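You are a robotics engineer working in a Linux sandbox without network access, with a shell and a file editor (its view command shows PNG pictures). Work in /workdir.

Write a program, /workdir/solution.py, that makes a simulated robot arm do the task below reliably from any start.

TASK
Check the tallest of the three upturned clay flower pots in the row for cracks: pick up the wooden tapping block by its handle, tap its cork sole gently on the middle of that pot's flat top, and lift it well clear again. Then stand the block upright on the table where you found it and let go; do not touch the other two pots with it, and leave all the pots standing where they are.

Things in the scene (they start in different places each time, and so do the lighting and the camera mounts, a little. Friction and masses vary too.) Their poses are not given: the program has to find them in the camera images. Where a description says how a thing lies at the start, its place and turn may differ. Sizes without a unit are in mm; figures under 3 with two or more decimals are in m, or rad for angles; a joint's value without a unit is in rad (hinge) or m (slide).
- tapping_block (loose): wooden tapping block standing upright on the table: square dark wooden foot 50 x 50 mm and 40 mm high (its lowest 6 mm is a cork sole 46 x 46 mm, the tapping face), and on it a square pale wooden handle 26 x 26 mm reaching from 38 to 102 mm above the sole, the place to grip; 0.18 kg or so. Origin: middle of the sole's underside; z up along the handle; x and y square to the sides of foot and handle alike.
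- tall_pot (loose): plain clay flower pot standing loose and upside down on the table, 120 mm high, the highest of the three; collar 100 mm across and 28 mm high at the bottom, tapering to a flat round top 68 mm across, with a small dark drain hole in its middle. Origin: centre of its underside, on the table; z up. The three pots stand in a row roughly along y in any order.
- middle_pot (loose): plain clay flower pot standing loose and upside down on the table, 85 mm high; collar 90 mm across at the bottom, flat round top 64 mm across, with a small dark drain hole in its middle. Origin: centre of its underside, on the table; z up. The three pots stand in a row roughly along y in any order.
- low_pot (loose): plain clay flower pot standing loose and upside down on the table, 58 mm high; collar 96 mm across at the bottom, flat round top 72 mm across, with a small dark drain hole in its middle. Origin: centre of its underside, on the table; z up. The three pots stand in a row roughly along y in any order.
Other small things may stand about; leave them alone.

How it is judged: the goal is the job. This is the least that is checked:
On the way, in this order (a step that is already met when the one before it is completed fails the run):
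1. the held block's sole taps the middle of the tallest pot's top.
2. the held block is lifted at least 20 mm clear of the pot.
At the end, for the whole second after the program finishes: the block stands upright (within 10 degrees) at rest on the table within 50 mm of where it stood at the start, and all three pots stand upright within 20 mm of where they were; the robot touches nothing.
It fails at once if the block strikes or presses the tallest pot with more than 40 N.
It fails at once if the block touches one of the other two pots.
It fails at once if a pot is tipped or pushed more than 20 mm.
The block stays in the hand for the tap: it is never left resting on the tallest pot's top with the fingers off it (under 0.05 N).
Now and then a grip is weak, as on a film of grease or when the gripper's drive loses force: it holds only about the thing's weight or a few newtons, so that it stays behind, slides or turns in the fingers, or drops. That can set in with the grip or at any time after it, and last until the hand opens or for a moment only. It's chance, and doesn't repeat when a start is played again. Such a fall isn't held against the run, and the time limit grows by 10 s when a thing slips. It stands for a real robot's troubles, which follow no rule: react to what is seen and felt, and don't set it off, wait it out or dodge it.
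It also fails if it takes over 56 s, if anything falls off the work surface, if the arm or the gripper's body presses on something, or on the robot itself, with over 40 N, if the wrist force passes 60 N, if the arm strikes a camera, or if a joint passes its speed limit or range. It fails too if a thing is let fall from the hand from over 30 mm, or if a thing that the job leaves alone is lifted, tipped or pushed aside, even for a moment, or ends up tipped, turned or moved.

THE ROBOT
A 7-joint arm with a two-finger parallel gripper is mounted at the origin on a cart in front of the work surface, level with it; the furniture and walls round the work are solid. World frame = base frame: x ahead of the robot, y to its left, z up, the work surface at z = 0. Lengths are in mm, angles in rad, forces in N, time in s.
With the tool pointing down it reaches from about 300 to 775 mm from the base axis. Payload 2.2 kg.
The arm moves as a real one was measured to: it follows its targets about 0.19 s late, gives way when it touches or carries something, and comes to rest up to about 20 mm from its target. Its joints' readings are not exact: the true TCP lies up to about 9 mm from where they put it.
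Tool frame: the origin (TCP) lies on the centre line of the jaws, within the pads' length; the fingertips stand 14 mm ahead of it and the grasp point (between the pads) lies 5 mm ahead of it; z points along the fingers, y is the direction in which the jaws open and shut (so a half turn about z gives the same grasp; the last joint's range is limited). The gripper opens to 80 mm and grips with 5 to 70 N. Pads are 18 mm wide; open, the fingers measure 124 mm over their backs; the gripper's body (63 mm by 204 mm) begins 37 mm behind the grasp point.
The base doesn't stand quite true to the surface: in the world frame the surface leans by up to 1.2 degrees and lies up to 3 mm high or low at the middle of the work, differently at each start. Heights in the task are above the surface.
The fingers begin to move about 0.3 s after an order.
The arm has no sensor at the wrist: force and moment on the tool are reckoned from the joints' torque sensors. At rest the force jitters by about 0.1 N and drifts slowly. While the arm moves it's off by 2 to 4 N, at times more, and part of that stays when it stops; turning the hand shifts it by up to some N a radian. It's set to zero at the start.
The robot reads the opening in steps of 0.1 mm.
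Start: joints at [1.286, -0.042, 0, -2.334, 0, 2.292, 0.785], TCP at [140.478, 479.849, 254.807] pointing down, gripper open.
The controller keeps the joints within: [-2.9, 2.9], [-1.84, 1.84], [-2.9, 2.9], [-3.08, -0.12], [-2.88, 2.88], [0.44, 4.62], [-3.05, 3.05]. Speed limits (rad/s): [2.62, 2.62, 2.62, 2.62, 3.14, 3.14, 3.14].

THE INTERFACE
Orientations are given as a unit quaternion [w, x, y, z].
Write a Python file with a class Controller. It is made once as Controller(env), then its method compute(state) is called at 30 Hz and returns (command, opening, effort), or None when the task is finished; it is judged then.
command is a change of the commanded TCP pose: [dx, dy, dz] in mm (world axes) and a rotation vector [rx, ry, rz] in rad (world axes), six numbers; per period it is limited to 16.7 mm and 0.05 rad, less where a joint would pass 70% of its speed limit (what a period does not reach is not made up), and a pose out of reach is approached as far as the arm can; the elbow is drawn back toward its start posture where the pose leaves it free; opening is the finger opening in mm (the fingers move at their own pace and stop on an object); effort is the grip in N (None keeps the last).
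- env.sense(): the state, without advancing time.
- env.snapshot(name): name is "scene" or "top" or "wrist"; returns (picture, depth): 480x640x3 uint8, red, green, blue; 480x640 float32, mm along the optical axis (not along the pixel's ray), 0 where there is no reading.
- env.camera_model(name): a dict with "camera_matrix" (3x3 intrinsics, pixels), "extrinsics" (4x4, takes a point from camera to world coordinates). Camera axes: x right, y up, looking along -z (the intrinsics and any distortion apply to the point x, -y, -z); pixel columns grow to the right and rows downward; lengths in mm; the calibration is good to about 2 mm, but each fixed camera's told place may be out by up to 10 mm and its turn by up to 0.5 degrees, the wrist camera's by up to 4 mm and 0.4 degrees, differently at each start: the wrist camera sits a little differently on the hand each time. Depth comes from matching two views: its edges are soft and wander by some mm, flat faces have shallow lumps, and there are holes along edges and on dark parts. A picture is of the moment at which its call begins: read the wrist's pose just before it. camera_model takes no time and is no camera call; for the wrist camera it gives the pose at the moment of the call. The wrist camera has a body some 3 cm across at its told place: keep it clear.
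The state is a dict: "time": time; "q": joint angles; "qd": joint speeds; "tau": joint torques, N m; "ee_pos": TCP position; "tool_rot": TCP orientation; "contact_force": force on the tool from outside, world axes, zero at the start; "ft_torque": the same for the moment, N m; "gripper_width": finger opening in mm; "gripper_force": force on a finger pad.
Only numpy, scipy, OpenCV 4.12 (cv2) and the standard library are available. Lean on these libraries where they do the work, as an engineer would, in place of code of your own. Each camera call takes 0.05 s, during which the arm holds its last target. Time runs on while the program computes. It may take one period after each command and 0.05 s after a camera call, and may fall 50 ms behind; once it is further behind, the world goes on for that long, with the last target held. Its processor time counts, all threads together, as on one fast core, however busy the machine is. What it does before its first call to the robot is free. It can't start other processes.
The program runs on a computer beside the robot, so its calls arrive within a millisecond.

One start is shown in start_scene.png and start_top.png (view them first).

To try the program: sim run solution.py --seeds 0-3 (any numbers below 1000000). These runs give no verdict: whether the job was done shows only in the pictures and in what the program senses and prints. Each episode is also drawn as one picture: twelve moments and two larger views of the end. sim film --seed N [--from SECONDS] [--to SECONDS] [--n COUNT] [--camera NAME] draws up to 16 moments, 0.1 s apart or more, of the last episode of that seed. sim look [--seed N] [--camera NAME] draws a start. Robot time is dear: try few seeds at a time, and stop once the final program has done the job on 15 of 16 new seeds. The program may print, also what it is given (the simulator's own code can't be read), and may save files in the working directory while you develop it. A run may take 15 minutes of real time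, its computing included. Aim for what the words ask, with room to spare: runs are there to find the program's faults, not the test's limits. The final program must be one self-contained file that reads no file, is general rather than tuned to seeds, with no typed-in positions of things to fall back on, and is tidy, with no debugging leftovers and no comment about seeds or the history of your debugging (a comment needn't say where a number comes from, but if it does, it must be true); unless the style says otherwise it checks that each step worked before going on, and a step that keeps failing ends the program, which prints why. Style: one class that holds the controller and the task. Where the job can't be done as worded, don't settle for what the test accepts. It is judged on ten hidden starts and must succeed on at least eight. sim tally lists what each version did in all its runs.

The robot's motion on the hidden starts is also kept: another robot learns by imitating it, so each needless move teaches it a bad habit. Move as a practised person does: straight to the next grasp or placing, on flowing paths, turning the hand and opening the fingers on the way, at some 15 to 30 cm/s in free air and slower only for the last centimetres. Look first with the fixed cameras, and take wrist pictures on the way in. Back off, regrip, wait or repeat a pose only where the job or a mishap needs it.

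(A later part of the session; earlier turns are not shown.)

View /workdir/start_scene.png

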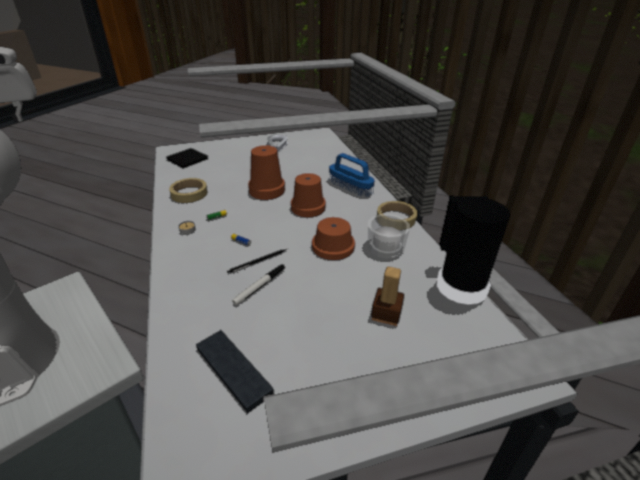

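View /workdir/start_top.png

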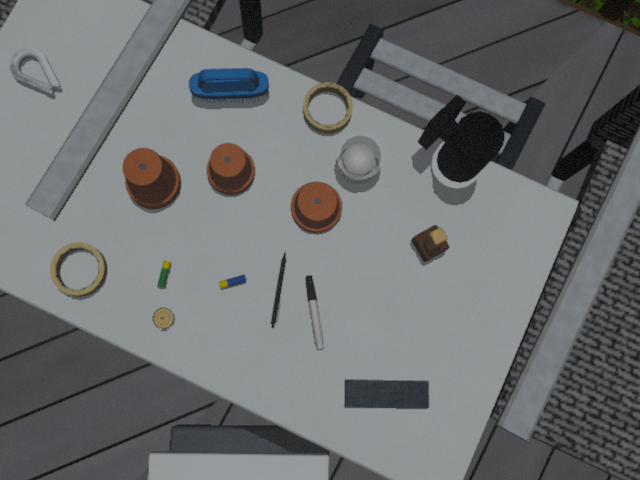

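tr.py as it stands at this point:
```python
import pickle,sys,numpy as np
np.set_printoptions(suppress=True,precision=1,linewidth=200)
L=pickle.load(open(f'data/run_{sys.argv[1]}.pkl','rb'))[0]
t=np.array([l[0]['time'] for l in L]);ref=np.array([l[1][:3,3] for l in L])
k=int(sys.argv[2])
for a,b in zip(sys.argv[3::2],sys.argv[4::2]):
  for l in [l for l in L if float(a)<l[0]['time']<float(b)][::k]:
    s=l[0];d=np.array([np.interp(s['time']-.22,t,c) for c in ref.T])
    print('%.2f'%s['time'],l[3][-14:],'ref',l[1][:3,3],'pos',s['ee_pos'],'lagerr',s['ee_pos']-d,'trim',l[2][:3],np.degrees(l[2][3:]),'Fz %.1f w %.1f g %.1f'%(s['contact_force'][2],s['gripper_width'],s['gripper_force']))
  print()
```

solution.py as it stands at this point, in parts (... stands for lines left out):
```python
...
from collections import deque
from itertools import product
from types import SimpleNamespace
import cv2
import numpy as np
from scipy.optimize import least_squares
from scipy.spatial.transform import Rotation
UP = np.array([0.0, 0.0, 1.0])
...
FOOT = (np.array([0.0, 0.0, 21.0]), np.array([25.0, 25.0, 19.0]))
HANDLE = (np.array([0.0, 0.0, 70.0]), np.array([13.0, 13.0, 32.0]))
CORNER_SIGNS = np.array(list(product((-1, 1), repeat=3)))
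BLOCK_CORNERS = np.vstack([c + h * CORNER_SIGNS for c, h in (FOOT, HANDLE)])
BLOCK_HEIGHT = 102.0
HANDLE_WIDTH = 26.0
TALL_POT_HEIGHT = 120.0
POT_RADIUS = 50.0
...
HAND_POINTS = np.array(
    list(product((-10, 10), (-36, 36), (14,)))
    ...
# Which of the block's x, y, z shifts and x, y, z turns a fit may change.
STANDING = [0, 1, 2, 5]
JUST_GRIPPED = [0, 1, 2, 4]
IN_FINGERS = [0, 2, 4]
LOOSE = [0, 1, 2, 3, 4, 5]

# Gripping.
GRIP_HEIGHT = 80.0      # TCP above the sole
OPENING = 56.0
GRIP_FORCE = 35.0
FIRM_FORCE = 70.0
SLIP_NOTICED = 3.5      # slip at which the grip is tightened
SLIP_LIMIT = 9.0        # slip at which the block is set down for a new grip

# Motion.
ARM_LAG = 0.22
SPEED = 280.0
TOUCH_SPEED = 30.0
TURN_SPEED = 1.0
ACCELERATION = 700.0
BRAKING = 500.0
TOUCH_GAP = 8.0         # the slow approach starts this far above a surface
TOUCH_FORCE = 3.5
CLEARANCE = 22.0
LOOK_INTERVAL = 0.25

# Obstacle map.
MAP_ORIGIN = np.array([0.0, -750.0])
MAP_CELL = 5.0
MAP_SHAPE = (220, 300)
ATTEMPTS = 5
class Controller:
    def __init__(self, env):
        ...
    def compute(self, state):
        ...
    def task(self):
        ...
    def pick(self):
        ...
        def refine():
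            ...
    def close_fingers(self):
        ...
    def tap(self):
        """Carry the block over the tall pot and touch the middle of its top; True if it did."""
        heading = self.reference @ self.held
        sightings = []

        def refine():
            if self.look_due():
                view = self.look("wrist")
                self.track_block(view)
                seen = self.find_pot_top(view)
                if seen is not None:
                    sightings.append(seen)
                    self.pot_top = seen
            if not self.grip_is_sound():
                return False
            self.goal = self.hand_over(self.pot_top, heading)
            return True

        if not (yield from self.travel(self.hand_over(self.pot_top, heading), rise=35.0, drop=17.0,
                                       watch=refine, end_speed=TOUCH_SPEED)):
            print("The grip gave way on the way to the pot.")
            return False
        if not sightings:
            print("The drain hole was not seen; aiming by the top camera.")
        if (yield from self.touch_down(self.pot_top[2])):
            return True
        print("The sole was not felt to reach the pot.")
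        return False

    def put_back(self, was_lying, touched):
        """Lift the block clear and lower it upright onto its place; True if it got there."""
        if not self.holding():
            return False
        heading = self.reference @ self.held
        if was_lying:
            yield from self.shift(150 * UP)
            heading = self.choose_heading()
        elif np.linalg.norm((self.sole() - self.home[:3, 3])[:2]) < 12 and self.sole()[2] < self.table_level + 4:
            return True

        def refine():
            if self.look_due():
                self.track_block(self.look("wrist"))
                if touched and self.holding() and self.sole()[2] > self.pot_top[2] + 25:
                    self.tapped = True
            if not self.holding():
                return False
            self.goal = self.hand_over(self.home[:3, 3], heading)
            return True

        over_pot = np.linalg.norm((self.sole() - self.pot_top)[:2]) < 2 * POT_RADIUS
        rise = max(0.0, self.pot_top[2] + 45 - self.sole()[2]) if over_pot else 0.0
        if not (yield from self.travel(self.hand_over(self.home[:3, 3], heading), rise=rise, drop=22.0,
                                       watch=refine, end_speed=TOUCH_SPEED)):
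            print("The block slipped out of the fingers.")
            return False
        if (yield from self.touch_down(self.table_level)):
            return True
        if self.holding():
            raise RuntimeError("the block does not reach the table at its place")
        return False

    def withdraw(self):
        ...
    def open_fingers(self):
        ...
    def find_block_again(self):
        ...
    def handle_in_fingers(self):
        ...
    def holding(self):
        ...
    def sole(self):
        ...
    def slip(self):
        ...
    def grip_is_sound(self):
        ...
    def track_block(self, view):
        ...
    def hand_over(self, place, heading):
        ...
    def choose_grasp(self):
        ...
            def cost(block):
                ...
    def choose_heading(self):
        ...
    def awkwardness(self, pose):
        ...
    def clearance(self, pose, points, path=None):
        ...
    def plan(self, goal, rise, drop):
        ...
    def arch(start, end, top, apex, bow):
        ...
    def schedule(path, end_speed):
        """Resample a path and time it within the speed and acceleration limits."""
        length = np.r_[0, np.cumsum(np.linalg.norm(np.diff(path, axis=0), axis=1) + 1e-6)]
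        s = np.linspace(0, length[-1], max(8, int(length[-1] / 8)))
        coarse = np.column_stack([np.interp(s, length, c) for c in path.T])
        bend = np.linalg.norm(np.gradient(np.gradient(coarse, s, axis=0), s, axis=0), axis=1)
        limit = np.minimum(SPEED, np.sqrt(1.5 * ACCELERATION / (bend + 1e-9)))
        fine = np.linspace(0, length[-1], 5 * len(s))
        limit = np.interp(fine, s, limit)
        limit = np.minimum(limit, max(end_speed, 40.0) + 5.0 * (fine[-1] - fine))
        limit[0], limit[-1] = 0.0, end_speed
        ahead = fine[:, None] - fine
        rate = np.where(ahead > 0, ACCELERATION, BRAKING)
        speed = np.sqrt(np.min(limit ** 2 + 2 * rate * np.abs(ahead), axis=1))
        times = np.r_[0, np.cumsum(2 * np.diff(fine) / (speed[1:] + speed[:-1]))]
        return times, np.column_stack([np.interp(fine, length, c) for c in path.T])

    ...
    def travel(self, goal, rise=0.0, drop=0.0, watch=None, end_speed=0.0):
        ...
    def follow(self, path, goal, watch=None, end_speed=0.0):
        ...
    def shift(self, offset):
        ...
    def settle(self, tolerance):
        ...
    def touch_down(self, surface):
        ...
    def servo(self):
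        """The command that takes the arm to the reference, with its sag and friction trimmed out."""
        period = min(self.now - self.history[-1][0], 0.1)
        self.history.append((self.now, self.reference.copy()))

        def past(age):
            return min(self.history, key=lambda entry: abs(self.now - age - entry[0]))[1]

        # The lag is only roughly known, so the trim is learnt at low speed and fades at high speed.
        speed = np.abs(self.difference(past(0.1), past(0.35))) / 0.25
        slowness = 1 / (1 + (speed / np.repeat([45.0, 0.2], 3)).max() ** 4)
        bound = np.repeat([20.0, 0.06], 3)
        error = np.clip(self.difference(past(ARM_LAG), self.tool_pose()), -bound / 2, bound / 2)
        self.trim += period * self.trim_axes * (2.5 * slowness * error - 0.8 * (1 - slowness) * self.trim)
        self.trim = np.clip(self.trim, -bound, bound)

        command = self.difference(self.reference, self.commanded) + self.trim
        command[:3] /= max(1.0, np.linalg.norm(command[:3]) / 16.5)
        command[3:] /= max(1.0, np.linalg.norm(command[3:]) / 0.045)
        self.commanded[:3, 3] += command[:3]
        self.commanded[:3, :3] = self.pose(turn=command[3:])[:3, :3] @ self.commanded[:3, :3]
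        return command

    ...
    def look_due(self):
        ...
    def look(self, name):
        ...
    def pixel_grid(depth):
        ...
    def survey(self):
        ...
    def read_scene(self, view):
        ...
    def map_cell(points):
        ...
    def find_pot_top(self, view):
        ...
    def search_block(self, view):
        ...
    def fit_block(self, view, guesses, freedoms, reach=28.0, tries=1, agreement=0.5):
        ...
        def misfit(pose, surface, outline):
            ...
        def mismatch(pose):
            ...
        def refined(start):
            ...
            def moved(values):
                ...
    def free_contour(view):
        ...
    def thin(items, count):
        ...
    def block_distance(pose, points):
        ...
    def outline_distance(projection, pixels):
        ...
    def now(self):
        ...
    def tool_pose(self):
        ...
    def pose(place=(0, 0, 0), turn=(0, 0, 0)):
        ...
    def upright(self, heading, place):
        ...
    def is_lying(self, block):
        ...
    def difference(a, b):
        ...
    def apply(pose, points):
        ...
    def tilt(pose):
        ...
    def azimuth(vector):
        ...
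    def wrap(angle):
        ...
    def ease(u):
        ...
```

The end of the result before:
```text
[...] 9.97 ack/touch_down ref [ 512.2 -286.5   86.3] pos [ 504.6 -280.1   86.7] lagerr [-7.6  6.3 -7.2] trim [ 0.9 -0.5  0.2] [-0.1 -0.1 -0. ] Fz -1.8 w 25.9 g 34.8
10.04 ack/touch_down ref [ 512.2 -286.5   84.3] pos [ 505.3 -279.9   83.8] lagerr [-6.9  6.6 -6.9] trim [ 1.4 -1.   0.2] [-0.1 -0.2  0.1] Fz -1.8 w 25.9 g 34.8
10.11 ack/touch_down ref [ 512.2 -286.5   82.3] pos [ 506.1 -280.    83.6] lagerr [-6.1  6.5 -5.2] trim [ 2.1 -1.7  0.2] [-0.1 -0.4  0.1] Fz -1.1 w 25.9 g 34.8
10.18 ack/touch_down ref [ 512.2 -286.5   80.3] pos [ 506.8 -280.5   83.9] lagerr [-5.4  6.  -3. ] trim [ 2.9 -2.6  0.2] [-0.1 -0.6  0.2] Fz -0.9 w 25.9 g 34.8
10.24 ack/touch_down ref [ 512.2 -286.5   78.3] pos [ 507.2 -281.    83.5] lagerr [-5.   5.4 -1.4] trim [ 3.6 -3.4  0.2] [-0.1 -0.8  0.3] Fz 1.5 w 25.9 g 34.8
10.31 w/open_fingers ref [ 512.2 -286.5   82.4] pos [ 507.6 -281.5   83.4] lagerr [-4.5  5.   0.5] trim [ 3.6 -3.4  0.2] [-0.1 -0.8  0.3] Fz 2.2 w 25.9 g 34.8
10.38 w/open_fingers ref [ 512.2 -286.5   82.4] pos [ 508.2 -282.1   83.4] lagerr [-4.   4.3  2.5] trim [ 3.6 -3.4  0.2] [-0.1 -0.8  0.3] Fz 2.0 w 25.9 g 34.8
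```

```bash
cd /workdir; head -5 edit.py | sed -n 1,4p > edlib.py; cat >> edlib.py <<'E'
def rep(a,b):
    global s
    assert s.count(a)==1,(a,s.count(a)); s=s.replace(a,b)
E
cat edlib.py - > e2.py <<'E'
between("        speed = np.abs(self.difference(past(0.1)","        command[:3] /= max",'''        velocity = self.difference(past(0.05), past(0.3)) / 0.25
        across, vertical, turning = np.hypot(*velocity[:2]), abs(velocity[2]), np.linalg.norm(velocity[3:])
        haste = np.array([across / 70] * 2 + [max(across / 70, vertical / 45)] + [max(across / 70, turning / 0.2)] * 3)
        slowness = 1 / (1 + haste ** 4)
        bound = np.repeat([20.0, 0.06], 3)
        error = np.clip(self.difference(past(ARM_LAG), self.tool_pose()), -bound / 2, bound / 2)
        error *= slowness * self.trim_axes
        self.trim += period * (2.0 * error - 0.8 * (1 - slowness) * self.trim)
        self.trim = np.clip(self.trim, -bound, bound)

        command = self.difference(self.reference, self.commanded) + self.trim
        command[:2] += 0.35 * error[:2]
''')
rep("+ 5.0 * (fine[-1] - fine))","+ 4.0 * (fine[-1] - fine))")
rep("TOUCH_GAP = 8.0 ","TOUCH_GAP = 12.0")
rep("rise=35.0, drop=17.0","rise=35.0, drop=16.0")
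rep("rise=rise, drop=22.0","rise=rise, drop=20.0")
open('solution.py','w').write(s)
E
python3 e2.py; cat solution.py tail.py > dev.py; sim run dev.py --seeds 10-15 | grep -v -e drawn -e printed
```

```text
seed 10: ran (11.89 s, 0.16 s of it while the program computed)
  peaks (forces smoothed over 0.04 s; joint_speed as a share of its limit): {'wrist_N': 5.43, 'joint_speed': 0.37}
     0.05 pick/travel              err [-0.5  0.6  0. ] Fz 0.0 w 80.5 g 0 
     3.98 pick/close_fingers       err [-0.1  3.4  4.8] Fz 0.7 w 56.0 g 0 
     4.69 tap/travel               err [ 2.8 -0.8 -4.8] Fz -1.3 w 25.9 g 35 held [-2.9 -1.2 75.5] tilt 1.5 sole-home [-0.2 -1.5  0.5]
     6.31 tap/touch_down           err [-9.   8.8 11.2] Fz -1.7 w 25.9 g 35 held [-2.3 -1.2 75.8] tilt 1.1 sole-pot [-8.4 10.3 22.2]
     6.81 put_back/travel          err [ 0.  -0.2  0.2] Fz 6.2 w 25.9 g 35 held [-2.3 -1.2 75.8] tilt 1.1 sole-pot [-0.4  0.2  0.4]
     8.62 put_back/touch_down      err [-2.7  4.9  6.8] Fz -1.0 w 25.9 g 35 held [-2.9 -1.2 75.5] tilt 1.5 sole-home [-3.8  4.8 17.8]
     9.19 withdraw/open_fingers    err [-0.6  0.9  1. ] Fz 13.7 w 25.9 g 35 
     9.66 withdraw/shift           err [1.  0.9 0.6] Fz -1.5 w 38.3 g 0 
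    Tapped the tallest pot and stood the block back.
    10.51                          err [ 6.6 -3.5 -6.2] Fz -1.4 w 56.0 g 0 
    log 3326_1131
seed 11: ran (13.17 s, 0.17 s of it while the program computed)
  peaks (forces smoothed over 0.04 s; joint_speed as a share of its limit): {'wrist_N': 7.04, 'joint_speed': 0.51}
     0.05 pick/travel              err [-0.5  0.6  0. ] Fz 0.0 w 80.5 g 0 
     3.94 pick/close_fingers       err [-0.6  3.2  4.6] Fz 0.7 w 56.0 g 0 
     4.66 tap/travel               err [ 2.6 -3.1 -4.1] Fz -1.1 w 25.9 g 35 held [ 1.1  1.9 75.5] tilt 2.6 sole-home [ 3.8 -1.   1.2]
     6.91 tap/touch_down           err [-7.   2.3  5.3] Fz -0.9 w 25.7 g 35 held [ 1.9  1.9 76. ] tilt 2.0 sole-pot [-7.   2.7 16.3]
     7.44 put_back/travel          err [-1.4  0.2  0.2] Fz 3.6 w 25.7 g 35 held [ 1.9  1.9 76. ] tilt 2.0 sole-pot [-2.5  0.5 -0.6]
     9.93 put_back/touch_down      err [-3.   4.9  8.2] Fz -1.0 w 25.7 g 35 held [ 1.   1.9 75.6] tilt 2.8 sole-home [-4.6  5.2 19.2]
    10.46 withdraw/open_fingers    err [ 0.5 -1.   1. ] Fz 10.9 w 25.7 g 35 
    10.93 withdraw/shift           err [ 1.9 -0.7  0.1] Fz 1.1 w 38.3 g 0 
    Tapped the tallest pot and stood the block back.
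    11.78                          err [ 4.8 -3.  -6.8] Fz -0.1 w 56.0 g 0 
    log 2896_896
seed 12: ran (12.11 s, 0.12 s of it while the program computed)
  peaks (forces smoothed over 0.04 s; joint_speed as a share of its limit): {'wrist_N': 5.46, 'joint_speed': 0.38}
     0.05 pick/travel              err [-0.6  0.6  0. ] Fz 0.0 w 80.5 g 0 
     3.93 pick/close_fingers       err [0.1 3.5 5. ] Fz -0.1 w 56.0 g 0 
     4.65 tap/travel               err [ 2.8 -2.1 -4.6] Fz -2.0 w 26.0 g 35 held [-0.5  1.1 74.5] tilt 2.4 sole-home [ 3.9 -2.2  1.7]
     6.47 tap/touch_down           err [-8.4  7.3  9.6] Fz -0.6 w 26.0 g 35 held [-0.3  1.1 74.6] tilt 2.3 sole-pot [-8.1  8.5 20.6]
     6.83 put_back/travel          err [-2.  -1.8  0.2] Fz 3.6 w 26.0 g 35 held [-0.3  1.1 74.6] tilt 2.3 sole-pot [-3.  -1.3  1.4]
     8.93 put_back/touch_down      err [-1.8  4.7  1.1] Fz -1.2 w 26.0 g 35 held [-0.5  1.1 74.3] tilt 2.5 sole-home [-3.1  4.3 12.1]
     9.43 withdraw/open_fingers    err [-1.1 -0.   1. ] Fz 9.3 w 26.0 g 35 
     9.90 withdraw/shift           err [0.4 0.7 0.2] Fz 0.5 w 38.4 g 0 
    Tapped the tallest pot and stood the block back.
    10.75                          err [ 5.7 -3.  -6.8] Fz 0.4 w 56.0 g 0 
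    log 2859_910
seed 13: ran (12.06 s, 0.12 s of it while the program computed)
  peaks (forces smoothed over 0.04 s; joint_speed as a share of its limit): {'wrist_N': 7.01, 'joint_speed': 0.38}
     0.05 pick/travel              err [-0.6  0.6 -0. ] Fz 0.0 w 80.5 g 0 
     3.67 pick/close_fingers       err [0.4 2.9 5.6] Fz 1.3 w 56.0 g 0 
     4.38 tap/travel               err [ 2.7 -1.9 -4.9] Fz -0.5 w 25.9 g 35 held [ 1.4  2.9 74.9] tilt 1.1 sole-home [5.  0.3 1. ]
     6.13 tap/touch_down           err [-6.5  2.3  8. ] Fz -1.5 w 25.9 g 35 held [ 1.8  2.9 75. ] tilt 0.7 sole-pot [-6.1  2.6 19. ]
     6.83 put_back/travel          err [0.5 0.  0.2] Fz 3.0 w 25.9 g 35 held [ 1.8  2.9 75. ] tilt 0.7 sole-pot [ 0.2  0.4 -0.5]
     8.85 put_back/touch_down      err [-3.5  3.8  6.3] Fz -1.3 w 25.9 g 35 held [ 1.3  2.9 74.9] tilt 1.1 sole-home [-4.6  3.9 17.2]
     9.38 withdraw/open_fingers    err [-0.4  0.2  1. ] Fz 4.9 w 25.9 g 35 
     9.85 withdraw/shift           err [1.  0.3 0.3] Fz 1.3 w 38.3 g 0 
    Tapped the tallest pot and stood the block back.
    10.70                          err [ 6.4 -2.9 -7.2] Fz -0.3 w 56.0 g 0 
    log 3404_1166
seed 14: ran (13.95 s, 0.12 s of it while the program computed)
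  peaks (forces smoothed over 0.04 s; joint_speed as a share of its limit): {'wrist_N': 5.17, 'joint_speed': 0.41}
     0.05 pick/travel              err [-0.5  0.6  0. ] Fz 0.0 w 80.5 g 0 
     3.88 pick/close_fingers       err [-0.5  4.3  4.8] Fz 0.4 w 56.0 g 0 
     4.60 tap/travel               err [ 2.8 -1.6 -4.5] Fz -1.0 w 25.9 g 35 held [-0.7  2.5 75.4] tilt 3.0 sole-home [ 5.4 -0.9  0.9]
     7.20 tap/touch_down           err [-7.9  4.3  8. ] Fz -1.2 w 25.9 g 35 held [ 0.3  2.5 75.8] tilt 2.2 sole-pot [-8.2  6.6 19.2]
     7.87 put_back/travel          err [-0.7  0.2  0.2] Fz 2.4 w 25.9 g 35 held [ 0.3  2.5 75.8] tilt 2.2 sole-pot [-1.6  0.3  0.2]
    10.70 put_back/touch_down      err [-3.8  4.5  6.9] Fz -2.1 w 25.9 g 35 held [-0.6  2.5 75.5] tilt 2.8 sole-home [-5.5  4.3 17.8]
    11.27 withdraw/open_fingers    err [ 0.7 -0.4  1. ] Fz 7.5 w 25.9 g 35 
    11.73 withdraw/shift           err [ 2.4  0.7 -0.1] Fz -0.7 w 38.3 g 0 
    Tapped the tallest pot and stood the block back.
    12.58                          err [ 4.5 -2.1 -6.1] Fz -1.1 w 56.0 g 0 
    log 2881_875
seed 15: ran (14.04 s, 0.12 s of it while the program computed)
  peaks (forces smoothed over 0.04 s; joint_speed as a share of its limit): {'wrist_N': 5.21, 'joint_speed': 0.44}
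     0.05 pick/travel              err [-0.5  0.6 -0. ] Fz 0.0 w 80.5 g 0 
     4.33 pick/close_fingers       err [0.3 3.1 5.4] Fz 1.5 w 56.0 g 0 
     5.05 tap/travel               err [ 3.  -2.  -5.1] Fz -0.2 w 25.9 g 35 held [-0.1 -2.4 75.9] tilt 1.3 sole-home [ 0.7 -0.5 -0.1]
     7.47 tap/touch_down           err [-10.9   7.4  10.7] Fz 1.0 w 25.9 g 35 held [ 0.5 -2.4 76. ] tilt 1.0 sole-pot [-11.4   9.   21.7]
     8.13 put_back/travel          err [ 1.6 -1.1  0.2] Fz 3.9 w 25.9 g 35 held [ 0.5 -2.4 76. ] tilt 1.0 sole-pot [ 1.4 -0.8 -0.4]
    10.83 put_back/touch_down      err [-1.2  3.7  3.1] Fz -0.5 w 25.9 g 35 held [-0.2 -2.4 75.8] tilt 1.5 sole-home [-2.5  4.1 14.1]
    11.37 withdraw/open_fingers    err [ 1.1 -0.7  1. ] Fz 12.7 w 25.9 g 35 
    11.83 withdraw/shift           err [ 2.8 -0.2 -0. ] Fz 1.7 w 38.3 g 0 
    Tapped the tallest pot and stood the block back.
    12.68                          err [ 5.5 -4.3 -5.7] Fz 0.7 w 56.0 g 0 
    log 3021_1330
6 run
```

```bash
cd /workdir; sed -i 's/GRIP_HEIGHT = 80.0/GRIP_HEIGHT = 84.0/' solution.py
cat > inj.sh <<'E'
# usage: inj.sh phase delay seeds [duration]
cat solution.py tail.py - > inj.py <<F
    def inject(s,r):
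        if not hasattr(s,'t0') and s.where=='$1': s.t0=s.now+$2; s.on=True
        if hasattr(s,'t0') and s.on and s.now>s.t0:
            if s.opening>1 or s.now>s.t0+${4:-9}: s.on=False
            else: return r[0],(28.0 if s.now<s.t0+${5:-0.6} else 0.0),r[2]
        return r
    def search_block(s,view):
        T=super().search_block(view)
        print('   search',view.name,None if T is None else (T[:3,3],'tilt %.0f'%np.degrees(s.tilt(T)),T[:3,2]))
        return T
F
sim run inj.py --seeds $3 | grep -v -e printed
E
bash inj.sh tap/travel -0.01 20; bash inj.sh tap/travel 0.75 21-22
```

```text
seed 20: ran (16.82 s, 0.17 s of it while the program computed)
  peaks (forces smoothed over 0.04 s; joint_speed as a share of its limit): {'wrist_N': 6.69, 'joint_speed': 0.59}
     0.05 pick/travel              err [-0.5  0.6 -0. ] Fz 0.0 w 80.5 g 0 
     4.10 pick/settle              err [-1.3  6.2  9.8] Fz 1.7 w 56.0 g 0 
     4.20 pick/close_fingers       err [0.8 5.3 3.1] Fz 1.1 w 56.0 g 0 
     4.92 tap/travel               err [ 2.5 -1.2 -4.2] Fz -0.3 w 26.1 g 35 held [-0.1  1.3 80.2] tilt 3.2 sole-home [3.2 0.1 0.4]
    The grip gave way on the way to the pot.
     5.55 put_back/travel          err [ -0.4 -25.  -40.3] Fz -1.2 w 28.0 g 0 held [  0.7   1.3 127.9] tilt 2.9 sole-home [ 9.6  2.1 14.5]
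    The block slipped out of the fingers.
     5.97 find_block_again/open_fingers err [ 4.8 20.6 10.9] Fz 1.3 w 20.4 g 0 
       search wrist (array([ 460.4, -351. ,    9.2]), 'tilt 5', array([-0.1,  0.1,  1. ]))
     6.72 find_block_again         err [-3.6  7.6  0.8] Fz 1.3 w 36.2 g 0 
       search wrist (array([ 460.3, -351.1,    9.1]), 'tilt 5', array([-0.1,  0.1,  1. ]))
     6.86 pick/travel              err [-3.9  7.2  1.5] Fz 1.4 w 50.3 g 0 
     7.75 pick/close_fingers       err [ 0.3 -1.9  5.4] Fz 1.5 w 56.0 g 0 
     8.47 tap/travel               err [ 1.4 -2.3 -2.3] Fz 1.2 w 25.9 g 35 held [-1.   1.7 81.9] tilt 3.4 sole-home [ 5.9 -4.2  0.2]
    10.63 tap/touch_down           err [-9.2  9.8 12.3] Fz 0.8 w 25.9 g 35 held [-0.3  1.7 82. ] tilt 2.8 sole-pot [-10.4  11.1  23.4]
    11.13 put_back/travel          err [-0.2  0.3  0.2] Fz 7.5 w 25.9 g 35 held [-0.3  1.7 82. ] tilt 2.8 sole-pot [-1.   0.9  1.9]
    13.52 put_back/touch_down      err [-3.1  5.8  6. ] Fz -0.4 w 25.9 g 35 held [-1.2  1.7 82. ] tilt 3.5 sole-home [-5.1  6.1 17.1]
    14.15 withdraw/open_fingers    err [0.7 0.2 1. ] Fz 12.9 w 25.9 g 35 
    14.62 withdraw/shift           err [1.7 0.5 0.4] Fz 1.4 w 38.3 g 0 
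    Tapped the tallest pot and stood the block back.
    15.47                          err [ 2.7 -1.5 -3.8] Fz 0.1 w 56.0 g 0 
    log 3152_734
seed 20 drawn, picture: /workdir/pics/film_30_20.png
1 run
seed 21: stopped at 26.64 s: the program stopped with an error, or used up its computing time (26.64 s, 0.34 s of it while the program computed)
  peaks (forces smoothed over 0.04 s; joint_speed as a share of its limit): {'wrist_N': 5.97, 'joint_speed': 0.69}
    Traceback (most recent call last):
      File "/workdir/inj.py", line 802, in compute
        pickle.dump((s.L,s.env.pics,s.ev),open('data/run_%s.pkl'%name,'wb'))
        ~~~~~~~~~~~^^^^^^^^^^^^^^^^^^^^^^^^^^^^^^^^^^^^^^^^^^^^^^^^^^^^^^^^^
    OSError: [Errno 27] File too large
     0.05 pick/travel              err [-0.5  0.6  0. ] Fz 0.0 w 80.5 g 0 
     3.72 pick/settle              err [1.  4.4 9. ] Fz -0.4 w 56.0 g 0 
     3.78 pick/close_fingers       err [1.  3.1 3.8] Fz 1.5 w 56.0 g 0 
     4.50 tap/travel               err [ 2.6 -0.7 -4.2] Fz 0.1 w 25.9 g 35 held [-3.2  0.9 79.6] tilt 2.2 sole-home [ 0.9 -3.2  1. ]
    The grip gave way on the way to the pot.
     5.77 put_back/travel          err [-43.7 -11.7   6.1] Fz 1.3 w 27.8 g 0 held [-23.4   0.9 107.6] tilt 1.6 sole-home [116.3  55.2 136.2]
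    The block slipped out of the fingers.
     6.28 find_block_again/open_fingers err [60.  20.1 -1.4] Fz -1.0 w 20.4 g 0 
       search wrist (array([ 485.5, -126.7,   32.3]), 'tilt 94', array([ 0.2,  1. , -0.1]))
     7.03 find_block_again         err [ 5.5  3.5 -0.1] Fz 0.2 w 36.2 g 0 
       search wrist (array([ 485.6, -126.6,   32.6]), 'tilt 94', array([ 0.2,  1. , -0.1]))
     7.18 pick/travel              err [ 5.1  1.9 -0.2] Fz 1.0 w 51.1 g 0 
     8.91 pick/close_fingers       err [-0.1 -1.3  6.8] Fz 0.1 w 56.0 g 0 
     9.62 put_back/shift           err [ 4.4 -0.3  1.6] Fz 0.1 w 26.1 g 67 held [-72.   -0.3  46.5] tilt 60.8 sole-home [ 86.9 136.1  23.6]
    10.78 put_back/travel          err [-1.5  0.2 -7.3] Fz -1.5 w 26.1 g 67 held [-69.9  -0.3  49.5] tilt 57.2 sole-home [ 79.9 136.4 158.9]
    14.46 put_back/touch_down      err [0.8 3.2 4.1] Fz 1.0 w 26.1 g 67 held [-70.7  -0.3  48.7] tilt 58.1 sole-home [-6.2  0.1 15. ]
    15.03 withdraw/open_fingers    err [0.2 1.3 1. ] Fz 8.7 w 26.1 g 67 
    15.49 withdraw/shift           err [3.6 2.4 1.1] Fz 2.6 w 38.5 g 0 
       search wrist (array([ 392.8, -254.9,    7.6]), 'tilt 2', array([-0.,  0.,  1.]))
    16.39 find_block_again         err [ 7.6 -1.8 -5.4] Fz 2.0 w 56.0 g 0 
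       search wrist (array([ 393.3, -255.2,    7.6]), 'tilt 2', array([-0.,  0.,  1.]))
    16.55 pick/shift               err [ 4.2  1.5 -2.3] Fz 2.6 w 56.0 g 0 
    16.91 pick/travel              err [ 1.1 -0.1 -9.6] Fz 1.6 w 56.0 g 0 
    19.11 pick/close_fingers       err [-0.6  1.8  3.9] Fz 0.6 w 56.0 g 0 
    19.82 tap/travel               err [ 0.9 -0.7 -0.2] Fz 2.1 w 25.9 g 35 held [ 1.4  0.8 83.8] tilt 1.1 sole-home [-8.3  1.3  1.2]
    21.79 tap/touch_down           err [-2.8 15.6  9.6] Fz -1.0 w 25.9 g 35 held [ 2.2  0.8 84.2] tilt 0.5 sole-pot [-4.2 15.4 20.6]
    22.46 put_back/travel          err [2.9 1.1 0.2] Fz 8.6 w 25.9 g 35 held [ 2.2  0.8 84.2] tilt 0.5 sole-pot [ 1.1  0.4 -0.1]
    24.62 put_back/touch_down      err [-1.2 10.2 15. ] Fz -1.8 w 25.9 g 35 held [ 1.3  0.8 83.9] tilt 1.2 sole-home [-5.3  8.8 26. ]
    25.32 withdraw/open_fingers    err [-0.4  2.9  1. ] Fz 11.9 w 25.9 g 35 
    25.79 withdraw/shift           err [1.8 1.4 1.4] Fz -0.8 w 38.4 g 0 
    Tapped the tallest pot and stood the block back.
    26.64                          err [ 6.1 -2.3 -1.4] Fz -0.2 w 56.0 g 0 
    log 3480_947
seed 22: ran (19.9 s, 0.3 s of it while the program computed)
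  peaks (forces smoothed over 0.04 s; joint_speed as a share of its limit): {'wrist_N': 10.21, 'joint_speed': 0.7}
     0.05 pick/travel              err [-0.5  0.6  0. ] Fz 0.0 w 80.5 g 0 
     4.28 pick/close_fingers       err [1.1 2.4 3.5] Fz 1.8 w 56.0 g 0 
     5.00 tap/travel               err [ 2.5 -2.7 -4.7] Fz -1.0 w 25.9 g 35 held [ 0.2  1.4 79.5] tilt 2.5 sole-home [ 4.2 -2.2  0.6]
    The grip gave way on the way to the pot.
     6.27 put_back/travel          err [ -4.3 -33.4  -5.2] Fz 1.5 w 27.8 g 0 held [-16.4   1.4 103.5] tilt 3.1 sole-home [ 74.  127.3 129. ]
    The block slipped out of the fingers.
     6.78 find_block_again/open_fingers err [27.2 45.6  0.4] Fz 0.3 w 20.4 g 0 
       search wrist (array([ 448.8, -245.2,   33.9]), 'tilt 101', array([-1. ,  0.2, -0.2]))
     7.53 find_block_again         err [ 1.1  0.6 -0. ] Fz -0.9 w 36.2 g 0 
       search wrist (array([ 448.9, -244.9,   33.8]), 'tilt 101', array([-1. ,  0.2, -0.2]))
     7.68 pick/travel              err [ 1.2  0.1 -0.1] Fz -0.8 w 51.1 g 0 
    11.22 pick/settle              err [ 0.6 -0.6 19.8] Fz 0.3 w 56.0 g 0 
    11.82 pick/close_fingers       err [ 0.5 -0.2  6.4] Fz 0.6 w 56.0 g 0 
    12.54 put_back/shift           err [ 0.5 -0.5  0.7] Fz 0.1 w 25.6 g 70 held [69.9  1.8 45.6] tilt 59.9 sole-home [-19.  169.4  27. ]
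    13.69 put_back/travel          err [-0.4  4.4  0.1] Fz -2.0 w 25.6 g 70 held [69.8  1.8 45.8] tilt 59.8 sole-home [-19.5 173.9 176.7]
    17.21 put_back/touch_down      err [-1.1  8.2 10.9] Fz 1.5 w 25.6 g 70 held [70.   1.8 46. ] tilt 59.8 sole-home [22.8  7.9 23.9]
    Stopped: the block does not reach the table at its place
    18.49                          err [1.1 6.9 0.9] Fz 13.0 w 25.6 g 70 held [70.3  1.8 46.2] tilt 59.7 sole-home [22.2  6.9  4.2]
    log 3355_982
seed 21 drawn, picture: /workdir/pics/film_32_21.png
seed 22 drawn, picture: /workdir/pics/film_32_22.png
2 run
```

View /workdir/pics/film_32_22.png

```bash
cd /workdir; python3 tr.py 3355_982 2 5.6 7 17 18.5; python3 - <<'E'
import pickle,numpy as np
np.set_printoptions(suppress=True,precision=2,linewidth=200)
L=pickle.load(open('data/run_3355_982.pkl','rb'))[0]
for l in L[200::10]: print('%.1f'%l[0]['time'],l[0]['q'],np.abs(l[0]['qd']).max().round(2),l[0]['contact_force'])
E
python3 tr.py 3152_734 2 4.9 6.3
```

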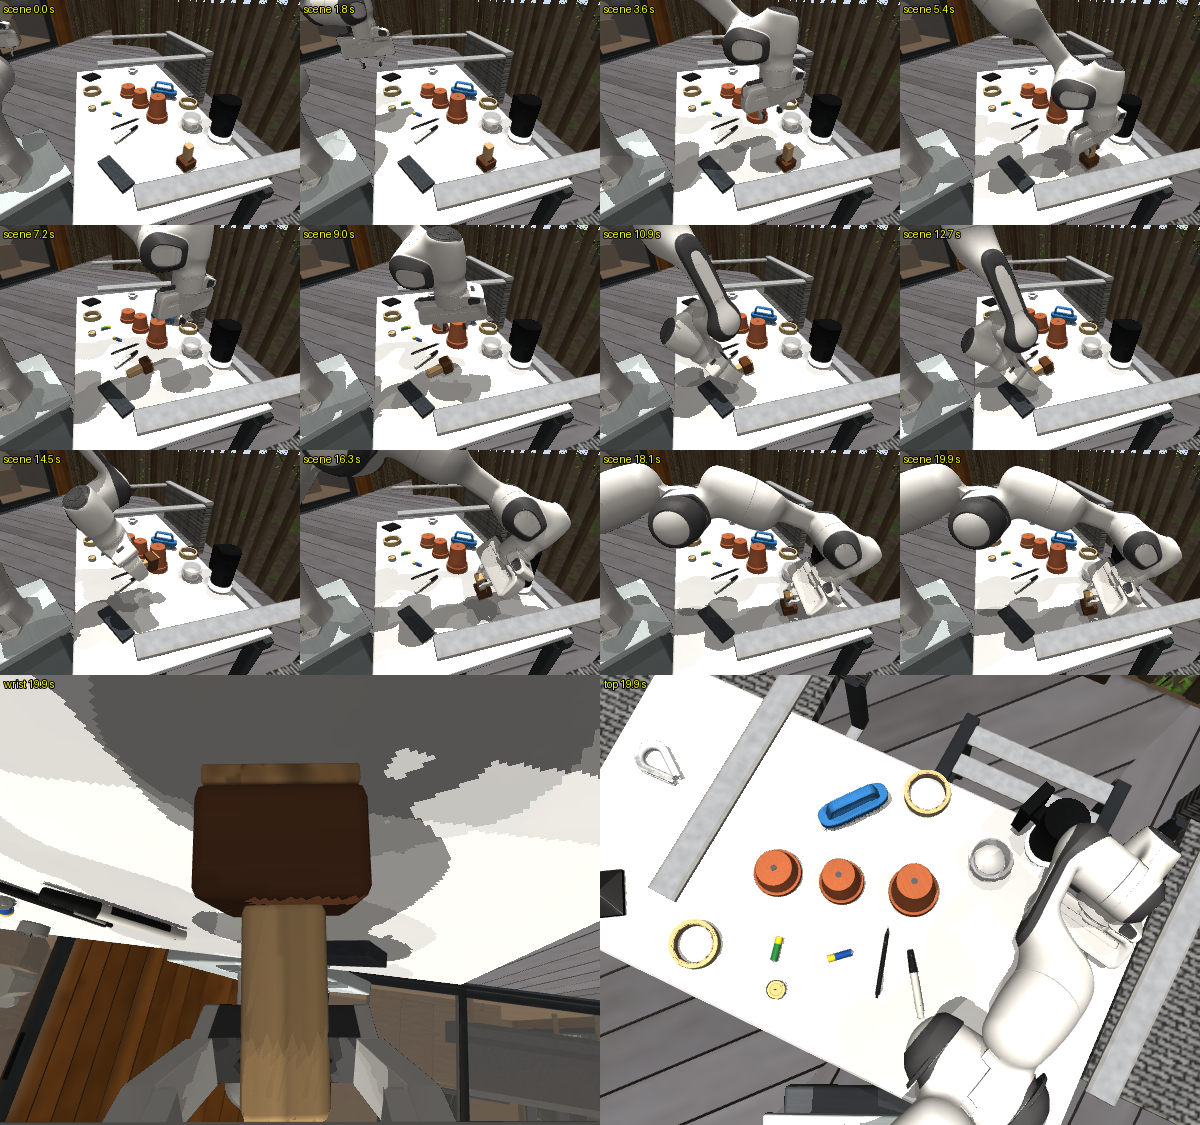

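```text
5.63 tap/travel ref [ 480.3 -365.   204.7] pos [ 472.9 -405.1  144.8] lagerr [  7.8  -5.7 -12.6] trim [-2.8  1.9  4.8] [-0.4 -0.7 -0.7] Fz -2.8 w 25.9 g 34.9
5.70 tap/travel ref [ 486.8 -350.4  214.3] pos [ 475.6 -399.3  163.6] lagerr [  7.3  -7.2 -10.5] trim [-2.7  1.8  4.5] [-0.4 -0.6 -0.6] Fz -1.9 w 25.9 g 34.8
5.77 tap/travel ref [ 493.7 -334.7  221.8] pos [ 478.8 -391.5  180.7] lagerr [ 6.  -9.7 -8.3] trim [-2.6  1.8  4.3] [-0.4 -0.6 -0.6] Fz -2.3 w 25.9 g 34.9
5.83 tap/travel ref [ 500.8 -318.6  227.8] pos [ 483.9 -379.5  196. ] lagerr [  5.3 -10.7  -5.1] trim [-2.4  1.7  4.1] [-0.3 -0.6 -0.6] Fz -2.3 w 25.9 g 34.9
5.95 tap/travel ref [ 513.7 -289.6  235.5] pos [ 497.6 -350.3  216.7] lagerr [ 7.7 -6.9 -1.1] trim [-2.2  1.6  3.7] [-0.3 -0.5 -0.5] Fz -1.5 w 25.9 g 34.9
6.02 tap/travel ref [ 521.1 -272.7  238.6] pos [ 506.  -331.8  224.5] lagerr [ 9.1 -4.2 -0.3] trim [-2.1  1.5  3.5] [-0.3 -0.5 -0.5] Fz -1.3 w 25.9 g 34.8
6.08 tap/travel ref [ 528.6 -255.8  240.8] pos [ 513.3 -314.6  229.3] lagerr [ 9.2 -3.4 -0.9] trim [-2.   1.4  3.3] [-0.3 -0.5 -0.5] Fz -0.4 w 26.2 g 1.5
6.15 tap/travel ref [ 536.2 -238.8  242.5] pos [ 520.9 -296.9  232.8] lagerr [ 9.4 -2.3 -1.5] trim [-1.9  1.3  3.1] [-0.3 -0.4 -0.4] Fz -0.6 w 27.6 g 0.0
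6.27 ut_back/travel ref [ 539.6 -231.   243.2] pos [ 535.3 -264.4  237.9] lagerr [10.8  0.7 -1.8] trim [-1.8  1.2  2.9] [-0.2 -0.4 -0.4] Fz 0.6 w 28.0 g 0.0
6.33 ut_back/travel ref [ 538.4 -233.5  243.2] pos [ 542.9 -246.7  240. ] lagerr [10.9  1.5 -1.8] trim [-1.7  1.1  2.7] [-0.2 -0.4 -0.4] Fz 0.6 w 28.0 g 0.0
6.40 ut_back/travel ref [ 535.8 -239.1  243.2] pos [ 548.3 -233.5  241.1] lagerr [ 8.8 -2.4 -2. ] trim [-2.2  1.3  2.8] [-0.2 -0.3 -0.4] Fz 1.0 w 28.0 g 0.0
6.47 ut_back/travel ref [ 531.8 -247.6  243.2] pos [ 550.5 -227.4  241.3] lagerr [10.9  3.5 -1.9] trim [-3.2  1.1  2.9] [-0.2 -0.2 -0.5] Fz 0.5 w 28.0 g 0.0
6.58 ut_back/travel ref [ 521.7 -269.1  243.1] pos [ 547.  -231.5  240.2] lagerr [ 9.6  4.2 -3. ] trim [-3.8  0.7  3. ] [-0.2 -0.1 -0.5] Fz 0.9 w 28.0 g 0.0
6.65 ut_back/travel ref [ 514.1 -285.2  242.3] pos [ 542.3 -239.8  239.7] lagerr [ 8.1  2.8 -3.5] trim [-3.7  0.6  2.8] [-0.2 -0.1 -0.4] Fz -0.5 w 28.0 g 0.0
6.72 ut_back/travel ref [ 506.2 -302.   240.4] pos [ 536.7 -250.5  239.5] lagerr [ 7.2  1.8 -3.7] trim [-3.5  0.6  2.7] [-0.2 -0.1 -0.4] Fz -0.4 w 25.9 g 0.0
6.78 n/open_fingers ref [ 502.3 -310.3  239. ] pos [ 529.5 -264.7  239.4] lagerr [ 6.   0.5 -3.7] trim [-3.3  0.5  2.5] [-0.2 -0.1 -0.4] Fz 0.3 w 20.4 g 0.0
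6.85 n/open_fingers ref [ 502.3 -310.3  239. ] pos [ 520.4 -281.5  239.4] lagerr [ 4.  -1.3 -3.2] trim [-3.1  0.5  2.4] [-0.2 -0.  -0.4] Fz 0.1 w 13.9 g 0.0
6.92 n/open_fingers ref [ 502.3 -310.3  239. ] pos [ 510.7 -298.3  239.5] lagerr [ 2.2 -1.3 -1.6] trim [-3.   0.5  2.3] [-0.2 -0.  -0.4] Fz 0.2 w 7.4 g 0.0
6.98 n/open_fingers ref [ 502.3 -310.3  239. ] pos [ 503.1 -310.6  239.4] lagerr [ 0.8 -0.3  0.4] trim [-2.9  0.5  2.2] [-0.2 -0.  -0.3] Fz 0.2 w 2.0 g 0.0

17.02 ut_back/travel ref [ 467.7 -405.3  102.7] pos [ 466.4 -393.1  116. ] lagerr [-1.3 12.3  8.2] trim [ 11.  -19.3 -13.4] [ 1.   1.7 -2.6] Fz 0.1 w 25.6 g 69.7
17.09 ut_back/travel ref [ 467.7 -405.3  101.6] pos [ 466.5 -394.7  114. ] lagerr [-1.2 10.7  7.9] trim [ 11.1 -20.  -14.3] [ 1.   1.9 -2.8] Fz 1.8 w 25.6 g 69.7
17.21 ack/touch_down ref [ 467.7 -405.4   99.5] pos [ 466.7 -397.2  110.4] lagerr [-1.   8.2  6.9] trim [ 11.4 -20.  -15.4] [ 1.1  2.3 -3.1] Fz 1.5 w 25.6 g 69.7
17.27 ack/touch_down ref [ 467.7 -405.4   97.5] pos [ 466.8 -398.3  108.2] lagerr [-0.8  7.   6.1] trim [ 11.5 -20.  -15.4] [ 1.1  2.6 -3.3] Fz 1.2 w 25.6 g 69.7
17.34 ack/touch_down ref [ 467.7 -405.4   95.5] pos [ 467.  -398.9  106.1] lagerr [-0.7  6.5  4.9] trim [ 11.6 -20.  -15.4] [ 1.2  2.8 -3.4] Fz 2.1 w 25.6 g 69.7
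17.41 ack/touch_down ref [ 467.7 -405.4   93.5] pos [ 467.2 -398.9  103.9] lagerr [-0.5  6.4  3.8] trim [ 11.7 -20.  -15.3] [ 1.2  3.  -3.4] Fz 1.2 w 25.6 g 69.7
17.48 ack/touch_down ref [ 467.7 -405.4   91.5] pos [ 467.5 -398.7  101.6] lagerr [-0.2  6.6  3.5] trim [ 11.7 -20.  -15.2] [ 1.2  3.3 -3.4] Fz 0.7 w 25.6 g 69.7
17.54 ack/touch_down ref [ 467.7 -405.4   89.5] pos [ 467.8 -398.4   99.5] lagerr [0.1 7.  3.4] trim [ 11.7 -20.  -15.1] [ 1.3  3.4 -3.4] Fz 1.7 w 25.6 g 69.7
17.61 ack/touch_down ref [ 467.7 -405.4   87.5] pos [ 468.  -398.2   97.6] lagerr [0.3 7.2 3.5] trim [ 11.7 -20.  -15. ] [ 1.3  3.4 -3.4] Fz 2.1 w 25.6 g 69.7
17.68 ack/touch_down ref [ 467.7 -405.4   85.5] pos [ 468.2 -398.1   95.7] lagerr [0.5 7.3 3.6] trim [ 11.6 -20.  -14.8] [ 1.3  3.4 -3.4] Fz 1.6 w 25.6 g 69.7
17.74 ack/touch_down ref [ 467.7 -405.4   83.5] pos [ 468.5 -398.2   93.6] lagerr [0.8 7.2 3.5] trim [ 11.5 -20.  -14.7] [ 1.3  3.4 -3.4] Fz 1.5 w 25.6 g 69.7
17.81 ack/touch_down ref [ 467.7 -405.4   81.5] pos [ 468.5 -398.2   92.5] lagerr [0.8 7.2 4.4] trim [ 11.4 -20.  -14.6] [ 1.3  3.4 -3.4] Fz 5.8 w 25.6 g 69.7
17.88 ack/touch_down ref [ 467.7 -405.4   79.5] pos [ 468.8 -398.3   92.6] lagerr [1.1 7.  6.5] trim [ 11.3 -20.  -14.5] [ 1.4  3.4 -3.4] Fz 5.3 w 25.6 g 69.7
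17.94 ack/touch_down ref [ 467.7 -405.4   77.5] pos [ 468.8 -398.4   92.5] lagerr [1.1 7.  8.4] trim [ 11.1 -20.  -14.4] [ 1.4  3.4 -3.4] Fz 6.1 w 25.6 g 69.7
18.01 ack/touch_down ref [ 467.7 -405.4   75.5] pos [ 468.8 -398.5   92.4] lagerr [ 1.1  6.9 10.2] trim [ 11.  -20.  -14.3] [ 1.4  3.4 -3.4] Fz 7.1 w 25.6 g 69.7
18.07 ack/touch_down ref [ 467.7 -405.4   73.5] pos [ 468.8 -398.5   92.3] lagerr [ 1.1  6.9 12.1] trim [ 10.8 -20.  -14.1] [ 1.4  3.4 -3.4] Fz 7.8 w 25.6 g 69.7
18.14 ack/touch_down ref [ 467.7 -405.4   71.5] pos [ 468.8 -398.5   92.2] lagerr [ 1.1  6.9 14. ] trim [ 10.7 -20.  -14. ] [ 1.4  3.4 -3.4] Fz 8.4 w 25.6 g 69.7
18.21 ack/touch_down ref [ 467.7 -405.4   69.5] pos [ 468.8 -398.5   92.1] lagerr [ 1.1  6.8 15.9] trim [ 10.6 -20.  -13.9] [ 1.4  3.4 -3.4] Fz 9.4 w 25.6 g 69.7
18.27 ack/touch_down ref [ 467.7 -405.4   67.5] pos [ 468.8 -398.5   92. ] lagerr [ 1.1  6.8 17.9] trim [ 10.4 -20.  -13.8] [ 1.4  3.4 -3.4] Fz 10.6 w 25.6 g 69.7
18.34 ack/touch_down ref [ 467.7 -405.4   65.5] pos [ 468.8 -398.5   91.9] lagerr [ 1.1  6.9 19.8] trim [ 10.3 -20.  -13.7] [ 1.4  3.4 -3.4] Fz 11.7 w 25.6 g 69.7
18.41 ack/touch_down ref [ 467.7 -405.4   63.5] pos [ 468.8 -398.5   91.8] lagerr [ 1.1  6.9 21.7] trim [ 10.1 -20.  -13.6] [ 1.4  3.4 -3.4] Fz 12.6 w 25.6 g 69.7

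7.2 [-0.43  0.24 -0.15 -2.01  0.09  2.24 -1.25] 0.08 [-0.94 -0.97  0.13]
7.8 [-0.44  0.24 -0.13 -2.01  0.09  2.24 -1.25] 0.02 [-0.93  0.29 -0.69]
8.1 [-0.45  0.24 -0.12 -2.02  0.1   2.24 -1.24] 0.11 [ 0.37 -0.55  1.06]
8.5 [-0.47  0.18 -0.11 -2.1   0.17  2.28 -1.17] 0.45 [ 0.21 -0.25 -1.04]
8.8 [-0.49  0.06 -0.1  -2.3   0.3   2.42 -1.08] 0.67 [0.28 0.73 1.1 ]
9.1 [-0.5  -0.04 -0.09 -2.52  0.56  2.62 -1.04] 1.03 [0.37 1.2  1.77]
9.6 [-0.41 -0.06 -0.08 -2.67  1.22  2.86 -1.27] 2.04 [-0.25  2.44  0.44]
9.9 [-0.38  0.02 -0.09 -2.65  1.9   2.89 -1.7 ] 1.3 [1.71 1.56 0.7 ]
10.3 [-0.38  0.16 -0.13 -2.59  2.37  2.83 -2.  ] 0.81 [1.88 2.3  1.18]
10.7 [-0.35  0.26 -0.18 -2.57  2.52  2.73 -2.08] 0.23 [1.97 2.82 1.38]
11.1 [-0.32  0.32 -0.21 -2.57  2.58  2.67 -2.11] 0.16 [0.79 3.95 1.4 ]
11.4 [-0.29  0.36 -0.23 -2.57  2.62  2.63 -2.12] 0.1 [0.87 2.92 0.55]
11.8 [-0.27  0.38 -0.25 -2.56  2.64  2.6  -2.13] 0.07 [ 1.72  1.25 -0.11]
12.1 [-0.26  0.4  -0.26 -2.56  2.65  2.59 -2.13] 0.04 [0.25 0.7  0.85]
12.4 [-0.25  0.4  -0.27 -2.56  2.65  2.58 -2.13] 0.03 [0.41 2.04 0.59]
12.8 [-0.24  0.4  -0.28 -2.56  2.65  2.58 -2.13] 0.04 [ 0.5   2.12 -1.49]
13.1 [-0.23  0.29 -0.29 -2.56  2.59  2.71 -2.09] 0.78 [ 0.8   3.06 -5.6 ]
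13.5 [-0.22  0.01 -0.27 -2.62  2.43  2.9  -1.92] 0.67 [ 1.95  1.71 -2.39]
13.9 [-0.24 -0.1  -0.22 -2.67  2.29  2.95 -1.76] 0.4 [ 0.52  4.01 -3.13]
14.2 [-0.25 -0.09 -0.19 -2.67  1.94  3.   -1.37] 1.99 [ 0.99  2.8  -1.42]
14.7 [-0.26 -0.05 -0.19 -2.7   1.12  3.   -0.55] 2.06 [ 0.35  3.58 -2.03]
15.1 [-0.39 -0.03 -0.19 -2.63  0.46  2.78  0.02] 1.05 [-0.94  3.4  -1.51]
15.4 [-0.46  0.13 -0.2  -2.3   0.2   2.3   0.29] 1.32 [-0.1   3.76 -1.14]
15.8 [-0.49  0.41 -0.2  -1.88  0.13  1.84  0.39] 1.17 [-1.5   4.15  0.07]
16.3 [-0.55  0.74 -0.18 -1.41  0.1   1.46  0.45] 0.98 [-0.23  3.44  1.68]
16.6 [-0.59  0.95 -0.15 -1.12  0.08  1.29  0.49] 0.5 [-0.93  3.19  1.29]
17.0 [-0.62  1.05 -0.13 -0.98  0.08  1.23  0.51] 0.3 [-1.43  3.63  0.08]
17.4 [-0.65  1.13 -0.11 -0.87  0.07  1.18  0.54] 0.21 [-0.07  3.47  1.16]
17.7 [-0.66  1.18 -0.09 -0.8   0.06  1.15  0.56] 0.14 [-0.19  3.54  1.48]
18.1 [-0.66  1.2  -0.08 -0.78  0.05  1.14  0.56] 0.04 [-0.23  4.28  7.76]
18.4 [-0.67  1.2  -0.07 -0.78  0.04  1.14  0.56] 0.03 [ 0.61  4.52 12.64]
4.92 tap/travel ref [ 453.1 -343.7   93.5] pos [ 455.6 -345.    89.3] lagerr [ 2.5 -1.2 -3.4] trim [ 3.7 -9.   1.7] [-0.6 -1.3  2. ] Fz 1.4 w 26.1 g 34.5
4.98 tap/travel ref [ 453.1 -343.7   96.2] pos [ 455.6 -345.1   89.3] lagerr [ 2.5 -1.3 -3.4] trim [ 3.3 -8.8  2.2] [-0.7 -1.3  2. ] Fz 0.8 w 26.1 g 34.5
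5.05 tap/travel ref [ 453.1 -343.7  102.4] pos [ 455.5 -345.2   89.3] lagerr [ 2.4 -1.5 -3.4] trim [ 3.  -8.6  2.6] [-0.7 -1.3  1.9] Fz -0.2 w 26.1 g 34.5
5.12 tap/travel ref [ 453.1 -343.7  111.8] pos [ 455.4 -345.5   89.7] lagerr [ 2.3 -1.8 -3.7] trim [ 2.7 -8.4  2.9] [-0.7 -1.3  1.7] Fz -1.0 w 26.1 g 34.5
5.23 tap/travel ref [ 453.3 -343.3  135.6] pos [ 456.2 -347.2   93.8] lagerr [ 3.1 -3.4 -4.9] trim [ 2.  -7.7  2.7] [-0.7 -1.3  1.5] Fz -2.0 w 26.6 g 5.5
5.30 tap/travel ref [ 454.4 -340.2  153. ] pos [ 457.8 -348.8   99.6] lagerr [ 4.7 -5.1 -6.7] trim [ 1.4 -7.1  2.5] [-0.6 -1.3  1.3] Fz -0.2 w 27.6 g 0.0
5.37 tap/travel ref [ 456.9 -333.3  170.1] pos [ 459.3 -349.4  108.1] lagerr [ 6.1 -5.7 -8.9] trim [ 0.7 -6.3  2.4] [-0.5 -1.2  1.2] Fz -1.2 w 28.0 g 0.0
5.43 tap/travel ref [ 460.8 -322.7  184.9] pos [ 460.2 -348.2  120.5] lagerr [  6.9  -4.8 -10.7] trim [-0.1 -5.7  2.3] [-0.4 -1.2  1. ] Fz -1.8 w 28.0 g 0.2
5.55 ut_back/travel ref [ 462.9 -317.2  191.4] pos [ 462.5 -342.2  151.1] lagerr [ 7.1 -4.7 -9.8] trim [-0.4 -5.1  2.1] [-0.3 -1.1  0.9] Fz -0.7 w 28.0 g 0.0
5.62 ut_back/travel ref [ 462.5 -319.8  191.4] pos [ 465.5 -335.3  170.3] lagerr [ 7.  -6.5 -6.7] trim [-0.6 -4.6  2. ] [-0.3 -1.   0.9] Fz 1.3 w 28.0 g 0.0
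5.68 ut_back/travel ref [ 461.5 -326.   191.3] pos [ 468.8 -328.1  186.4] lagerr [  6.  -11.1  -4.4] trim [-1.1 -3.7  1.9] [-0.2 -0.9  0.9] Fz 1.5 w 28.0 g 0.0
5.75 ut_back/travel ref [ 460.1 -335.   189.7] pos [ 470.1 -322.7  196.4] lagerr [ 7.1 -5.7  5.1] trim [-2.1 -2.8  1.6] [-0.2 -0.7  0.8] Fz 1.2 w 28.0 g 0.0
5.87 ut_back/travel ref [ 456.6 -346.8  189.6] pos [ 466.7 -320.7  200.8] lagerr [4.6 1.6 9.4] trim [-2.5 -2.5  0.7] [-0.2 -0.5  0.7] Fz 1.3 w 27.6 g 0.0
5.93 ut_back/travel ref [ 455.7 -347.5  186.6] pos [ 462.8 -324.3  198.9] lagerr [1.9 5.4 8. ] trim [-2.4 -2.5  0.5] [-0.2 -0.5  0.7] Fz 1.3 w 23.3 g 0.0
6.00 n/open_fingers ref [ 455.7 -347.5  186.6] pos [ 458.  -329.6  196. ] lagerr [-1.3  9.9  8.3] trim [-2.3 -2.4  0.5] [-0.1 -0.5  0.7] Fz 1.0 w 17.2 g 0.0
6.07 n/open_fingers ref [ 455.7 -347.5  186.6] pos [ 453.4 -335.1  193. ] lagerr [-3.8 10.1  3.9] trim [-2.3 -2.4  0.5] [-0.1 -0.5  0.7] Fz 1.2 w 10.6 g 0.0
6.13 n/open_fingers ref [ 455.7 -347.5  186.6] pos [ 450.3 -339.3  190.5] lagerr [-5.6  8.2  2.9] trim [-2.3 -2.4  0.5] [-0.1 -0.5  0.7] Fz 1.3 w 4.1 g 0.0
6.20 n/open_fingers ref [ 455.7 -347.5  186.6] pos [ 449.  -341.4  188.7] lagerr [-6.7  6.1  2.1] trim [-2.3 -2.4  0.5] [-0.1 -0.5  0.7] Fz 1.7 w 1.1 g 0.0
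6.27 n/open_fingers ref [ 455.7 -347.5  186.6] pos [ 449.1 -341.9  187.7] lagerr [-6.6  5.6  1.1] trim [-2.3 -2.4  0.5] [-0.1 -0.5  0.7] Fz 3.0 w 0.5 g 0.0
```

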